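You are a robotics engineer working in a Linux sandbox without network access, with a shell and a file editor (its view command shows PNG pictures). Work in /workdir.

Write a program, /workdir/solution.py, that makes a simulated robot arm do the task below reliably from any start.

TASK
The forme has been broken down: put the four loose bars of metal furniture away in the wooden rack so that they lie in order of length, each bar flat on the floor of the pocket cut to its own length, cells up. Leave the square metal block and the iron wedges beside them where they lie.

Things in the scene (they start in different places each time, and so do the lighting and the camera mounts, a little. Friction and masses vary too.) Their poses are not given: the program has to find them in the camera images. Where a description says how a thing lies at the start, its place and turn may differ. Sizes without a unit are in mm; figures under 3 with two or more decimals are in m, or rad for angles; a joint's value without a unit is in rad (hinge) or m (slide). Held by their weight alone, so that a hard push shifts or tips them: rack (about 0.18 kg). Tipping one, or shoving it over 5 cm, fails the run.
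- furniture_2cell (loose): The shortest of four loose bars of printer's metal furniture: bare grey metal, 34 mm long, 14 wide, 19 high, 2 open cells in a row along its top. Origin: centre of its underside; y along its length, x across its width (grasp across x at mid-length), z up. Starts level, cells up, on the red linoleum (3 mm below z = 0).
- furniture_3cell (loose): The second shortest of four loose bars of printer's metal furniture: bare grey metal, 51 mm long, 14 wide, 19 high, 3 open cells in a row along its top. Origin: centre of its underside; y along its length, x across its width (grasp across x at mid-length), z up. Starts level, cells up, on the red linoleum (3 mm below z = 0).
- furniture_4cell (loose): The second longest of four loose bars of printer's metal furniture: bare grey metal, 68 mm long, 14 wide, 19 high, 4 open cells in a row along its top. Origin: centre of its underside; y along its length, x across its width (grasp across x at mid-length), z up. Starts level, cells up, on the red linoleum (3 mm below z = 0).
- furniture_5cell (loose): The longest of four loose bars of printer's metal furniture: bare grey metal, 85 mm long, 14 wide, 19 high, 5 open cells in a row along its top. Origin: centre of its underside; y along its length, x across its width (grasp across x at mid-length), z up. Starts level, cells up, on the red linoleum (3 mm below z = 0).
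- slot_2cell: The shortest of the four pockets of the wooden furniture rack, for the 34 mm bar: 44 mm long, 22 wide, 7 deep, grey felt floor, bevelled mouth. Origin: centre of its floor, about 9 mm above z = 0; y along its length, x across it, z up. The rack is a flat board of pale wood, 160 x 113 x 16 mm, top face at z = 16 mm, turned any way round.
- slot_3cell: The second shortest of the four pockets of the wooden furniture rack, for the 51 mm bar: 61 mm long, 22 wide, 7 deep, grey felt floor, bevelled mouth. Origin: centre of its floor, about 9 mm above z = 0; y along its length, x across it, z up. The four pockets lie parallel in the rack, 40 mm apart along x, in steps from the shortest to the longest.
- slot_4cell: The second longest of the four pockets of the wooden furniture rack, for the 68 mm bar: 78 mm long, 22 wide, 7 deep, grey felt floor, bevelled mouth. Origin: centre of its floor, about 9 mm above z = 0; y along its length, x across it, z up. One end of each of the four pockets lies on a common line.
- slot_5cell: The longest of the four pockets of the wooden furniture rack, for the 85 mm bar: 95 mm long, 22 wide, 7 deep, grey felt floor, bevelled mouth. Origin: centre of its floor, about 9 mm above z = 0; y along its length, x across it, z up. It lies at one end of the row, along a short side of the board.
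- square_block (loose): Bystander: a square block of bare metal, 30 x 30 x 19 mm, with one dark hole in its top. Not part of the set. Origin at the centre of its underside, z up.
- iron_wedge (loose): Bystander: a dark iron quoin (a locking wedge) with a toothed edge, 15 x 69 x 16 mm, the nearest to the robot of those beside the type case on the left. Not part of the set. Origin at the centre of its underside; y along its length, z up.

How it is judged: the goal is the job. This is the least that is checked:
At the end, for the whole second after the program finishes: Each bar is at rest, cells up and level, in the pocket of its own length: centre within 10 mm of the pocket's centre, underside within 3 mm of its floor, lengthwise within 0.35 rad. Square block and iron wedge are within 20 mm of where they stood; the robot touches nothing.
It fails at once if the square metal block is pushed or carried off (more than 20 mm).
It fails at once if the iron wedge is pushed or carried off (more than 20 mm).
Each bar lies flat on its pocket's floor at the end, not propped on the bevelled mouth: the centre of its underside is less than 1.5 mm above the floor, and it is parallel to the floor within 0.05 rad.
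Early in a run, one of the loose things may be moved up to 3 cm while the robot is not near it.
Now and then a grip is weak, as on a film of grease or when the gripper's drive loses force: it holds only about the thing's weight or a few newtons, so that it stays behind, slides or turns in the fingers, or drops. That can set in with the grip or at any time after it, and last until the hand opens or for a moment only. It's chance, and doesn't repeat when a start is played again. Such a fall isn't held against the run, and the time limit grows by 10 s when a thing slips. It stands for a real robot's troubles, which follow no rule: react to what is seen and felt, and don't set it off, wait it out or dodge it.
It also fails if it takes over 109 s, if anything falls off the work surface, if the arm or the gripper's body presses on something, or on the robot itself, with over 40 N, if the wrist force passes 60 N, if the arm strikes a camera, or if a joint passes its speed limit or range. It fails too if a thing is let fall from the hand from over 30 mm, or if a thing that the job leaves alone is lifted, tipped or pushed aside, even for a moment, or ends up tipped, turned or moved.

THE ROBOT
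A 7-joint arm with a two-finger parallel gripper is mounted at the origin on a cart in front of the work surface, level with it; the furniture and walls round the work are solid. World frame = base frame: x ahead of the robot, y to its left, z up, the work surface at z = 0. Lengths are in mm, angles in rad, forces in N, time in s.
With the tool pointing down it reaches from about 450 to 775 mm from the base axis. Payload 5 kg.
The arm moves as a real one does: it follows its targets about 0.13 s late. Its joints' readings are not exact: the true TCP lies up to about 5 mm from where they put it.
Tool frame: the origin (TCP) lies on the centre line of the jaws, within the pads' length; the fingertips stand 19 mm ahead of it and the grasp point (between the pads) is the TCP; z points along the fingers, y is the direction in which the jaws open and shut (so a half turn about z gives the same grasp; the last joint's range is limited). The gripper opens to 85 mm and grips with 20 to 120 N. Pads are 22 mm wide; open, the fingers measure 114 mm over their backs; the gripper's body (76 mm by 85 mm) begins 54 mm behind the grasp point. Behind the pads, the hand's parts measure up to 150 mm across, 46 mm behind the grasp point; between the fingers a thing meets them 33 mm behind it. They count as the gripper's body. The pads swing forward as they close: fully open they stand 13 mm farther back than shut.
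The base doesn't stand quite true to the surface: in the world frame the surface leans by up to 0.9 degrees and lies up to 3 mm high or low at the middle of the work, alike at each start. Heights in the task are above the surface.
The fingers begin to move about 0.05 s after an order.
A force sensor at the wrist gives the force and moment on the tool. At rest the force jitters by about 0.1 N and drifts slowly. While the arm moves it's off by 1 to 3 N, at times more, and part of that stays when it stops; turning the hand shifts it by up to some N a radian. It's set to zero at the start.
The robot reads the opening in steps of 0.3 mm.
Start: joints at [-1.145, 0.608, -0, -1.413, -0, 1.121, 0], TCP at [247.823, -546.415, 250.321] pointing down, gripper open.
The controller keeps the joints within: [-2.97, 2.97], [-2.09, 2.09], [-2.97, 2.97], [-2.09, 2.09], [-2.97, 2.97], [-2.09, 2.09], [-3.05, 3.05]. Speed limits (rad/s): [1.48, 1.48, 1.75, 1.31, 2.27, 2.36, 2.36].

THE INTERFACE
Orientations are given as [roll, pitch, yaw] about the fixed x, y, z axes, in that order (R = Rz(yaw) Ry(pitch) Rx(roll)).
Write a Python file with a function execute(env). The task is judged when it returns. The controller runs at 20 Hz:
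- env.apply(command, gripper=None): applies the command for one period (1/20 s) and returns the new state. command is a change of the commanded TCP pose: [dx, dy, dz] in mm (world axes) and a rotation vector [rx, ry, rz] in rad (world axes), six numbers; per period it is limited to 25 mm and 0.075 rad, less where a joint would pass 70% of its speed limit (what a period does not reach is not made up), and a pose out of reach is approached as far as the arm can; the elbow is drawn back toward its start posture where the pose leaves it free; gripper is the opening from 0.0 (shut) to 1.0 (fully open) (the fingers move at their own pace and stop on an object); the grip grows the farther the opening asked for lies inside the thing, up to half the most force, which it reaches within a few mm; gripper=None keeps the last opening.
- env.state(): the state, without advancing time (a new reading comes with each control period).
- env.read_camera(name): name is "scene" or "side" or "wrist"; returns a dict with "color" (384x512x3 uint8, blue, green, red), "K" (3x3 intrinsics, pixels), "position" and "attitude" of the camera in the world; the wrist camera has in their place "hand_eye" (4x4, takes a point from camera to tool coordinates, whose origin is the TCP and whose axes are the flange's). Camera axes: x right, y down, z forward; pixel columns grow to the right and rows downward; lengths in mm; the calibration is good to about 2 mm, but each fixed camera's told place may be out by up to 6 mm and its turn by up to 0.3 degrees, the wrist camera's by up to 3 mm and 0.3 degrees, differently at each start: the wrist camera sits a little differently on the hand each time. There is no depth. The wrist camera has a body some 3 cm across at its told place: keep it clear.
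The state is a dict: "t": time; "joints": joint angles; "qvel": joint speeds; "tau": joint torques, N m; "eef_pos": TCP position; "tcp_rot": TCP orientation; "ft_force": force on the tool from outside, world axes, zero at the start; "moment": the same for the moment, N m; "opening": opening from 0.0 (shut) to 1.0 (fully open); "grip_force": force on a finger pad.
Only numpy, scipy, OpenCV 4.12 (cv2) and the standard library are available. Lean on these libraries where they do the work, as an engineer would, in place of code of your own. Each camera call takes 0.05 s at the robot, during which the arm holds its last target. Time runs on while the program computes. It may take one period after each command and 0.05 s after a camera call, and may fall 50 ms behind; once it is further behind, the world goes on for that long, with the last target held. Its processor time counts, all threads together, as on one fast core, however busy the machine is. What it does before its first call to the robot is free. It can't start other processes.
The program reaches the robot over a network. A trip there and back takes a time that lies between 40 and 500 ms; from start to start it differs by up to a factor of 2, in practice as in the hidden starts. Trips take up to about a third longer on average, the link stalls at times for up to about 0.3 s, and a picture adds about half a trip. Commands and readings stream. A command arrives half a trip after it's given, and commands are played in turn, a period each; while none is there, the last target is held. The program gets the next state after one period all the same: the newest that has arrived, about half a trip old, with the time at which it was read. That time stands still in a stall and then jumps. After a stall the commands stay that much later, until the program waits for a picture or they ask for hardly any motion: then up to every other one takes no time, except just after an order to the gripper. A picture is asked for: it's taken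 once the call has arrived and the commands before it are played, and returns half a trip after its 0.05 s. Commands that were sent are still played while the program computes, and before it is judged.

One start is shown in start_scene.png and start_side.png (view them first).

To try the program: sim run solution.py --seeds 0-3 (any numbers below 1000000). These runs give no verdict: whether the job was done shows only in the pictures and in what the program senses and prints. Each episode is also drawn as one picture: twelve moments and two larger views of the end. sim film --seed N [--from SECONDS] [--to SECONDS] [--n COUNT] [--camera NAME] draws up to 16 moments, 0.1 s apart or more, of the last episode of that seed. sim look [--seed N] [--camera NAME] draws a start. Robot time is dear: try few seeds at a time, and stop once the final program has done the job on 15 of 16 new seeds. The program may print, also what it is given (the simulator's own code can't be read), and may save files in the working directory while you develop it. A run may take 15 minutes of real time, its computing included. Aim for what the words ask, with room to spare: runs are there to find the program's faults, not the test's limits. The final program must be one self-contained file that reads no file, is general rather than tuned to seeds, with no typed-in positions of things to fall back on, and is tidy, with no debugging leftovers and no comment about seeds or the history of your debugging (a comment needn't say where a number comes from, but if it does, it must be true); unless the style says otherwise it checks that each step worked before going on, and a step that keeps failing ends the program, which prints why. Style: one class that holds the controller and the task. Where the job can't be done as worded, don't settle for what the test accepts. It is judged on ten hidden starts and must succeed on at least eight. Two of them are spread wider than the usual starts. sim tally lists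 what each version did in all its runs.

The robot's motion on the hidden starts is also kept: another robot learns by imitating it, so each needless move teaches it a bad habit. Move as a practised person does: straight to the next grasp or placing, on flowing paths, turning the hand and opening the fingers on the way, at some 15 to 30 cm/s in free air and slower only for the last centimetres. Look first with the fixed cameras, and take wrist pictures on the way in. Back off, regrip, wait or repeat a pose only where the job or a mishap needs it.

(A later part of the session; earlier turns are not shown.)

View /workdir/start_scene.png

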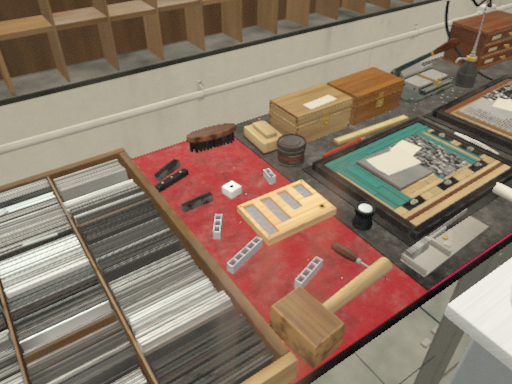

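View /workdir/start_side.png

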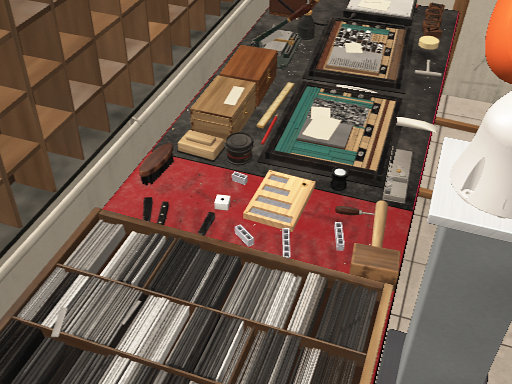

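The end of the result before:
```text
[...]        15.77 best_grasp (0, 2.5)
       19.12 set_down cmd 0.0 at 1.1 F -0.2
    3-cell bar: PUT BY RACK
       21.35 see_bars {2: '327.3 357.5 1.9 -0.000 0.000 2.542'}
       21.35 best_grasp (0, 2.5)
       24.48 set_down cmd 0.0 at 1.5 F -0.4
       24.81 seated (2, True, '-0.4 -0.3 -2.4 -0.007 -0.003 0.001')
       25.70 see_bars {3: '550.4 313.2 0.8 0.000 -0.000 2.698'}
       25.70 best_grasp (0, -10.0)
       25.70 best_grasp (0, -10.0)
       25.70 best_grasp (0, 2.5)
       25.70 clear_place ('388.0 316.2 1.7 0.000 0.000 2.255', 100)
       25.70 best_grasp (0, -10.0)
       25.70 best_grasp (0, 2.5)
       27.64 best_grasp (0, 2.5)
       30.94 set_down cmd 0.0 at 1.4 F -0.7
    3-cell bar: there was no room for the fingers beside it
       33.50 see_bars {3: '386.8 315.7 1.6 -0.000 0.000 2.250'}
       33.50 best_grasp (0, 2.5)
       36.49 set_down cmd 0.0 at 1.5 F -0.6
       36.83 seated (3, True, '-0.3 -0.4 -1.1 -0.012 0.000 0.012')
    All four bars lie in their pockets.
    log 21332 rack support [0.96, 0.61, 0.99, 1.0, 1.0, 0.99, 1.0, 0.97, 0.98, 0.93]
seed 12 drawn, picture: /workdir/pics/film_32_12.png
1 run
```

```bash
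cd /workdir; awk 'length>120{print NR": "length}' solution.py; grep -n -i "seed\|debug\|pickle\|open(" solution.py; md5sum solution.py; sim run solution.py --seeds 100-103; sim run solution.py --seeds 104-107
```

```text
7040646077044eb0e386d262cbf29e13  solution.py
seed 100: ran (27.09 s, 0.32 s of it while the program computed)
  peaks (forces smoothed over 0.04 s; joint_speed as a share of its limit): {'wrist_N': 9.68, 'joint_speed': 0.62}
  printed:
    All four bars lie in their pockets.
seed 101: ran (30.14 s, 0.28 s of it while the program computed)
  peaks (forces smoothed over 0.04 s; joint_speed as a share of its limit): {'wrist_N': 8.93, 'joint_speed': 0.62}
  printed:
    3-cell bar: it slipped from the fingers
    All four bars lie in their pockets.
seed 102: ran (26.65 s, 0.23 s of it while the program computed)
  peaks (forces smoothed over 0.04 s; joint_speed as a share of its limit): {'wrist_N': 12.33, 'joint_speed': 0.61}
  printed:
    All four bars lie in their pockets.
seed 103: ran (27.61 s, 0.45 s of it while the program computed)
  peaks (forces smoothed over 0.04 s; joint_speed as a share of its limit): {'wrist_N': 12.54, 'joint_speed': 0.57}
  printed:
    All four bars lie in their pockets.
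seed 100 drawn, picture: /workdir/pics/film_36_100.png
seed 101 drawn, picture: /workdir/pics/film_36_101.png
seed 102 drawn, picture: /workdir/pics/film_36_102.png
seed 103 drawn, picture: /workdir/pics/film_36_103.png
4 run
seed 104: ran (26.57 s, 0.26 s of it while the program computed)
  peaks (forces smoothed over 0.04 s; joint_speed as a share of its limit): {'wrist_N': 23.86, 'joint_speed': 0.58}
  printed:
    All four bars lie in their pockets.
seed 105: ran (27.04 s, 0.51 s of it while the program computed)
  peaks (forces smoothed over 0.04 s; joint_speed as a share of its limit): {'wrist_N': 12.88, 'joint_speed': 0.58}
  printed:
    All four bars lie in their pockets.
seed 106: ran (27.44 s, 0.41 s of it while the program computed)
  peaks (forces smoothed over 0.04 s; joint_speed as a share of its limit): {'wrist_N': 8.07, 'joint_speed': 0.6}
  printed:
    All four bars lie in their pockets.
seed 107: ran (25.19 s, 0.42 s of it while the program computed)
  peaks (forces smoothed over 0.04 s; joint_speed as a share of its limit): {'wrist_N': 11.14, 'joint_speed': 0.6}
  printed:
    All four bars lie in their pockets.
seed 104 drawn, picture: /workdir/pics/film_40_104.png
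seed 105 drawn, picture: /workdir/pics/film_40_105.png
seed 106 drawn, picture: /workdir/pics/film_40_106.png
seed 107 drawn, picture: /workdir/pics/film_40_107.png
4 run
```

```bash
cd /workdir; sim run solution.py --seeds 108-111 | grep -v drawn; sim run solution.py --seeds 112-115 | grep -v drawn; python3 - <<'E'
import cv2,glob,numpy as np
F=[cv2.imread(glob.glob(f'pics/film_*_{s}.png')[0]) for s in range(100,116)]
a=[cv2.resize(f[675:,:600],(480,360)) for f in F]; cv2.imwrite('m.png',np.vstack([np.hstack(a[i:i+4]) for i in range(0,16,4)]))
c=lambda f,x,y: cv2.resize(f[y+65:y+190,x+60:x+220],None,fx=1.6,fy=1.6,interpolation=cv2.INTER_CUBIC)
a=[np.hstack([c(f,0,0),c(f,900,450)]) for f in F]; cv2.imwrite('m2.png',np.vstack([np.hstack(a[i:i+4]) for i in range(0,16,4)]))
E
```

View /workdir/m.png

View /workdir/m2.png

```text
seed 108: ran (26.52 s, 0.33 s of it while the program computed)
  peaks (forces smoothed over 0.04 s; joint_speed as a share of its limit): {'wrist_N': 10.96, 'joint_speed': 0.62}
  printed:
    All four bars lie in their pockets.
seed 109: ran (27.37 s, 0.16 s of it while the program computed)
  peaks (forces smoothed over 0.04 s; joint_speed as a share of its limit): {'wrist_N': 11.43, 'joint_speed': 0.61}
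  printed:
    5-cell bar: it slipped from the fingers
    All four bars lie in their pockets.
seed 110: ran (31.37 s, 0.28 s of it while the program computed)
  peaks (forces smoothed over 0.04 s; joint_speed as a share of its limit): {'wrist_N': 12.08, 'joint_speed': 0.56}
  printed:
    3-cell bar: it slipped from the fingers
    All four bars lie in their pockets.
seed 111: ran (27.72 s, 0.35 s of it while the program computed)
  peaks (forces smoothed over 0.04 s; joint_speed as a share of its limit): {'wrist_N': 12.78, 'joint_speed': 0.58}
  printed:
    All four bars lie in their pockets.
4 run
seed 112: ran (27.3 s, 0.32 s of it while the program computed)
  peaks (forces smoothed over 0.04 s; joint_speed as a share of its limit): {'wrist_N': 9.45, 'joint_speed': 0.62}
  printed:
    All four bars lie in their pockets.
seed 113: ran (13.35 s, 0.19 s of it while the program computed)
  peaks (forces smoothed over 0.04 s; joint_speed as a share of its limit): {'wrist_N': 3.9, 'joint_speed': 0.61}
  printed:
    Stopped: the 5-cell bar is nowhere to be seen
seed 114: ran (28.15 s, 0.38 s of it while the program computed)
  peaks (forces smoothed over 0.04 s; joint_speed as a share of its limit): {'wrist_N': 9.84, 'joint_speed': 0.6}
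  printed:
    4-cell bar: it slipped from the fingers
    All four bars lie in their pockets.
seed 115: ran (26.89 s, 0.35 s of it while the program computed)
  peaks (forces smoothed over 0.04 s; joint_speed as a share of its limit): {'wrist_N': 9.87, 'joint_speed': 0.55}
  printed:
    All four bars lie in their pockets.
4 run
```

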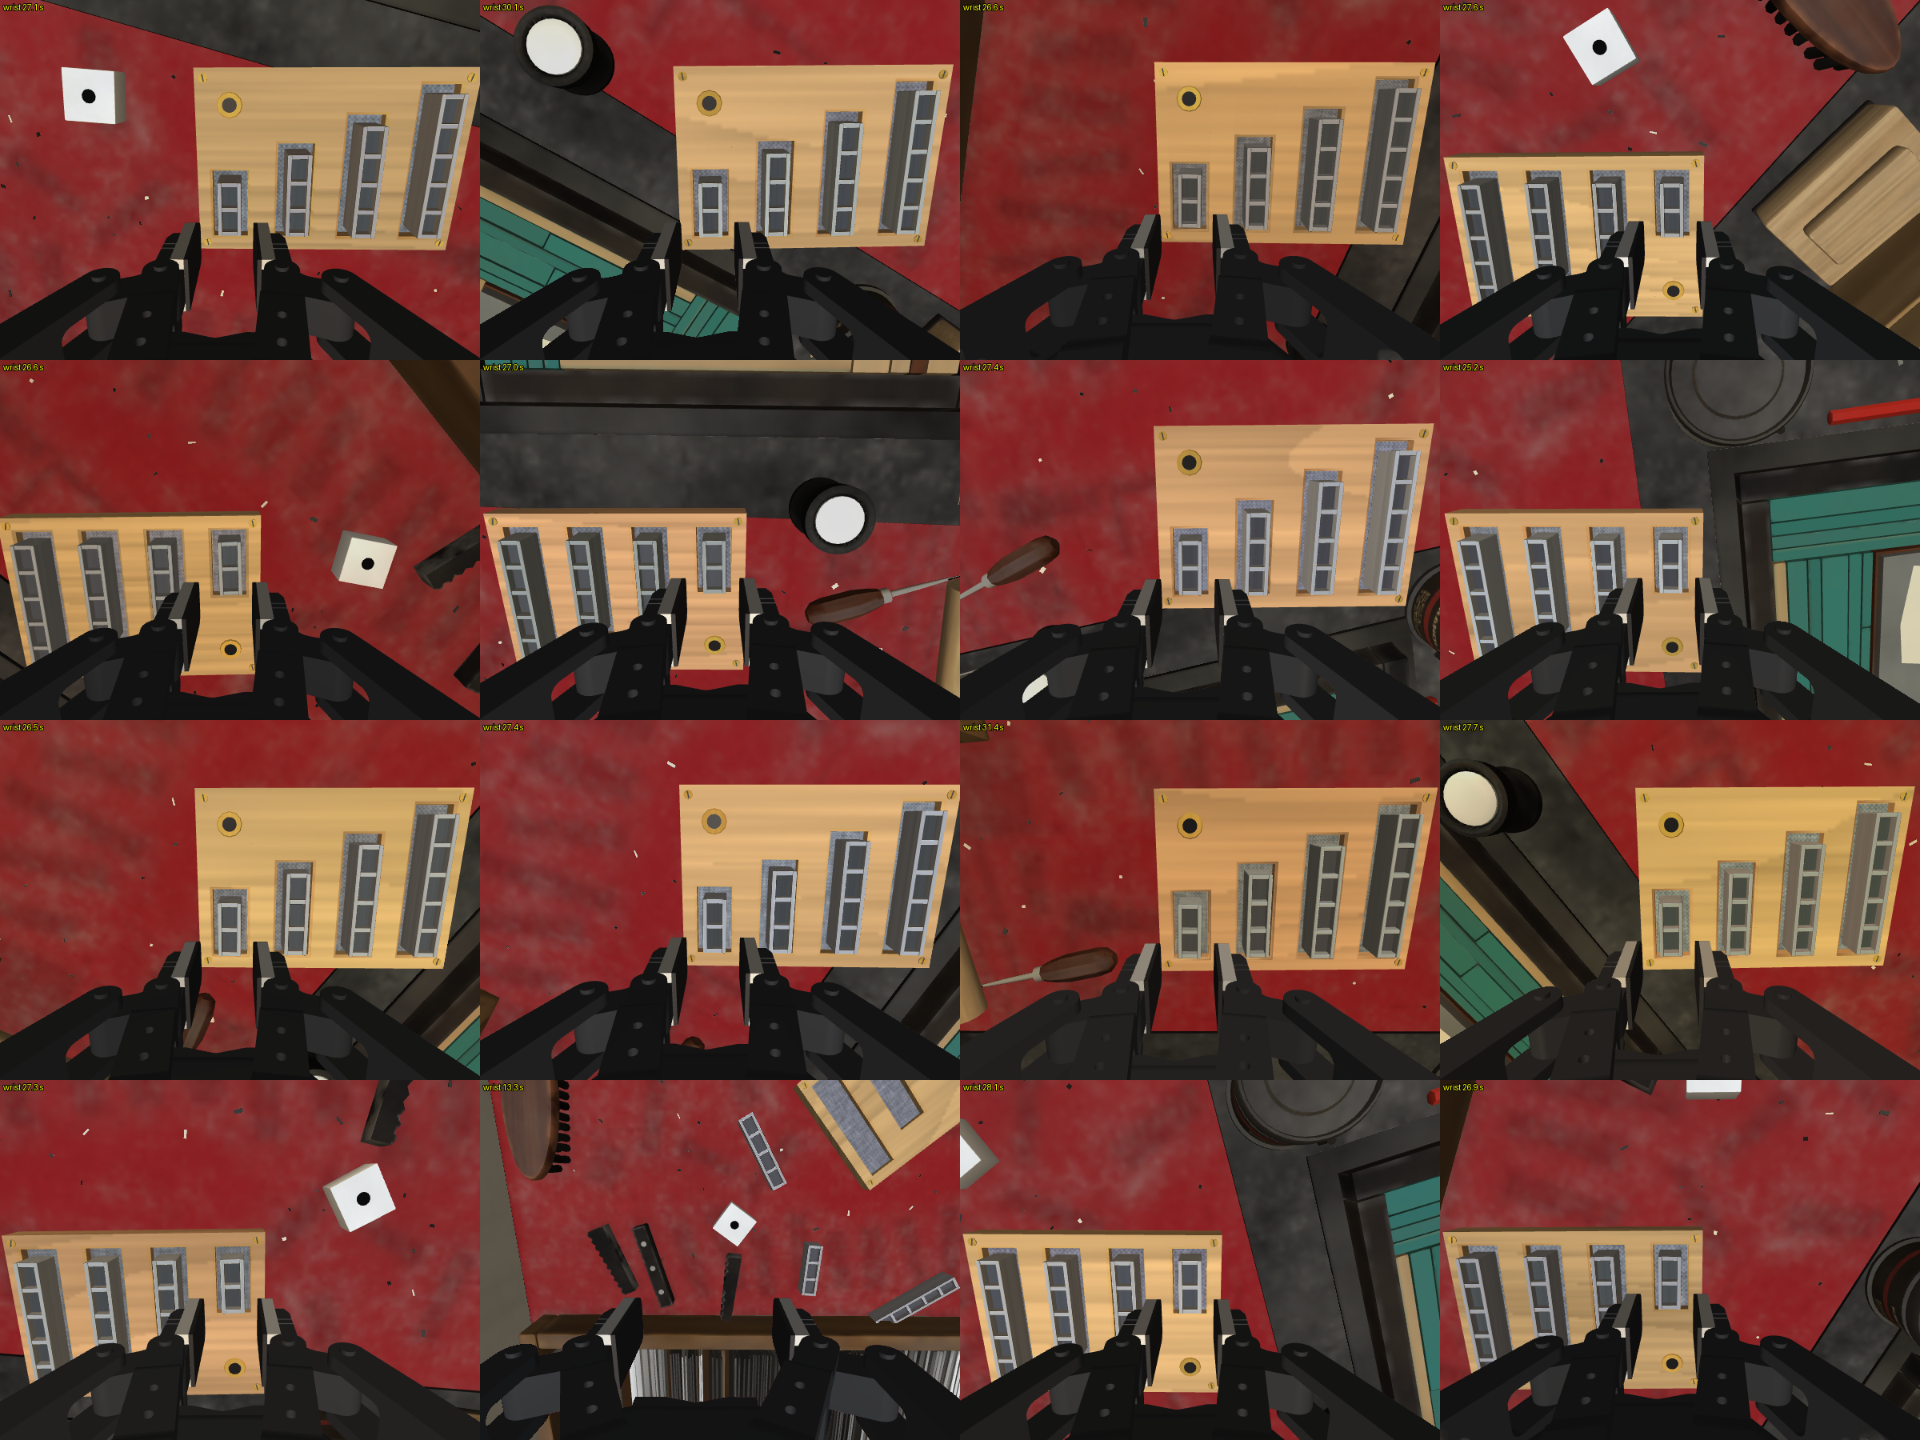

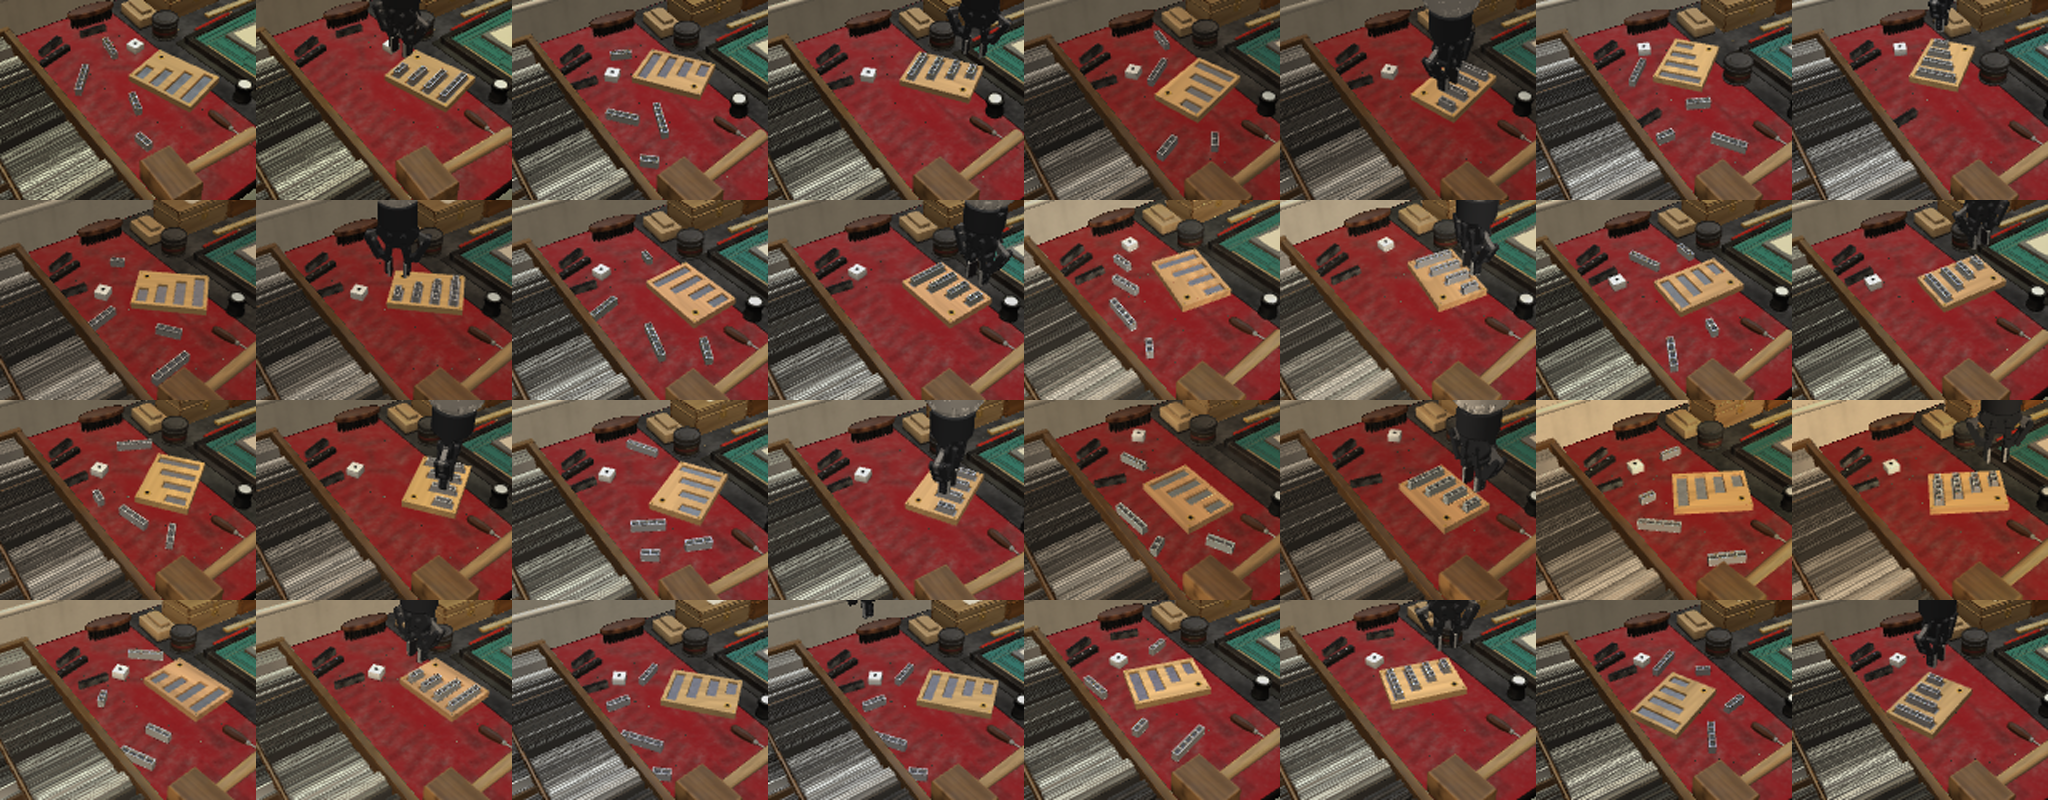

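```bash
cd /workdir; a=$(sim film --seed 113 --from 4.4 --to 6.4 --n 3 --camera wrist | grep -o '/workdir.*png'); cp $a a.png; b=$(sim film --seed 113 --from 0 --to 3.4 --n 3 --camera scene | grep -o '/workdir.*png'); python3 -c "
import cv2,numpy as np
cv2.imwrite('m.png',cv2.resize(np.vstack([cv2.imread('a.png'),cv2.imread('$b')]),None,fx=1.3,fy=1.3))"; sim tally | tail -8; md5sum solution.py
```

View /workdir/m.png

```text
version 9, exp.py: 3 runs, on seeds 10-12; peak wrist force 12 N, highest fall 31 mm, largest shift of a thing to be left alone 0 mm
version 10, exp.py: 2 runs, on seeds 11-12; peak wrist force 22 N, highest fall 25 mm, largest shift of a thing to be left alone 0 mm
version 11, exp.py: 2 runs, on seeds 12-13; peak wrist force 11 N, highest fall 9 mm, largest shift of a thing to be left alone 0 mm
version 12, exp.py: 2 runs, on seeds 12-13; peak wrist force 41 N, highest fall 16 mm, largest shift of a thing to be left alone 0 mm
version 13, dev.py: 1 runs, on seeds 4; peak wrist force 12 N, highest fall 1 mm, largest shift of a thing to be left alone 0 mm
version 14, exp.py: 1 runs, on seeds 12; peak wrist force 11 N, highest fall 11 mm, largest shift of a thing to be left alone 0 mm
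version 15, exp.py: 1 runs, on seeds 12; peak wrist force 15 N, highest fall 0 mm, largest shift of a thing to be left alone 0 mm
version 16, solution.py as it stands: 16 runs, on seeds 100-115; peak wrist force 24 N, highest fall 1 mm, largest shift of a thing to be left alone 0 mm
7040646077044eb0e386d262cbf29e13  solution.py
```

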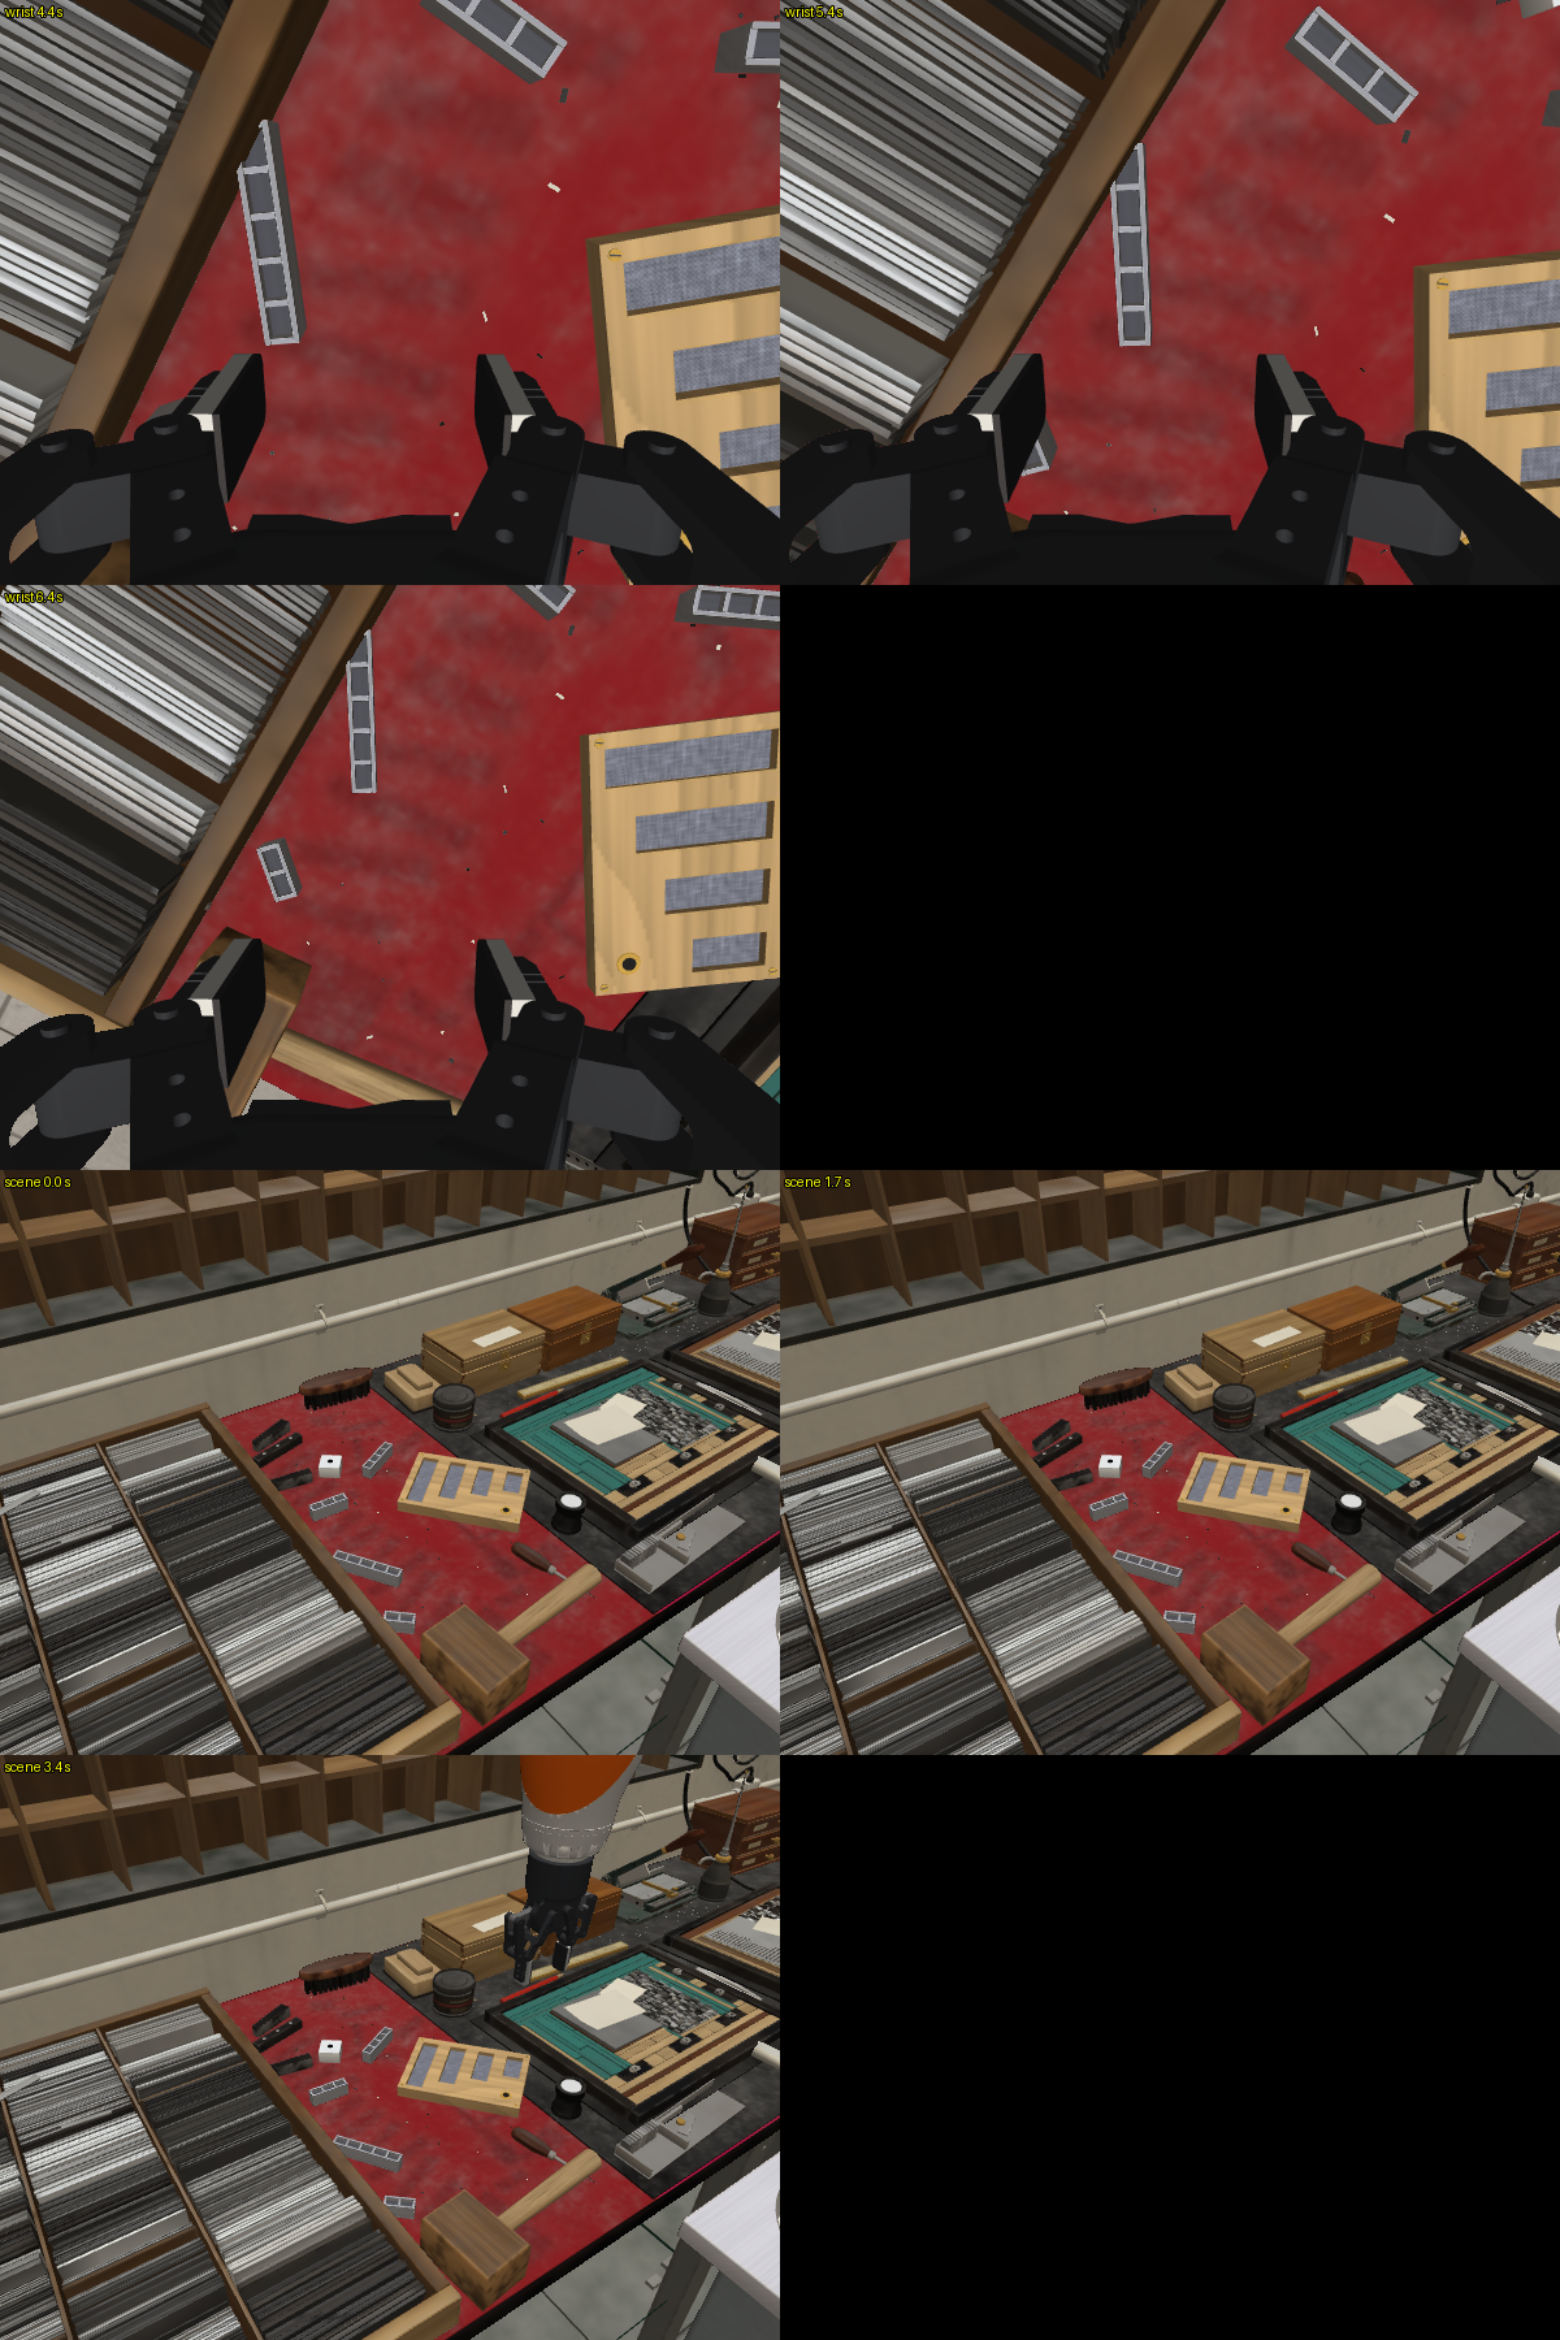

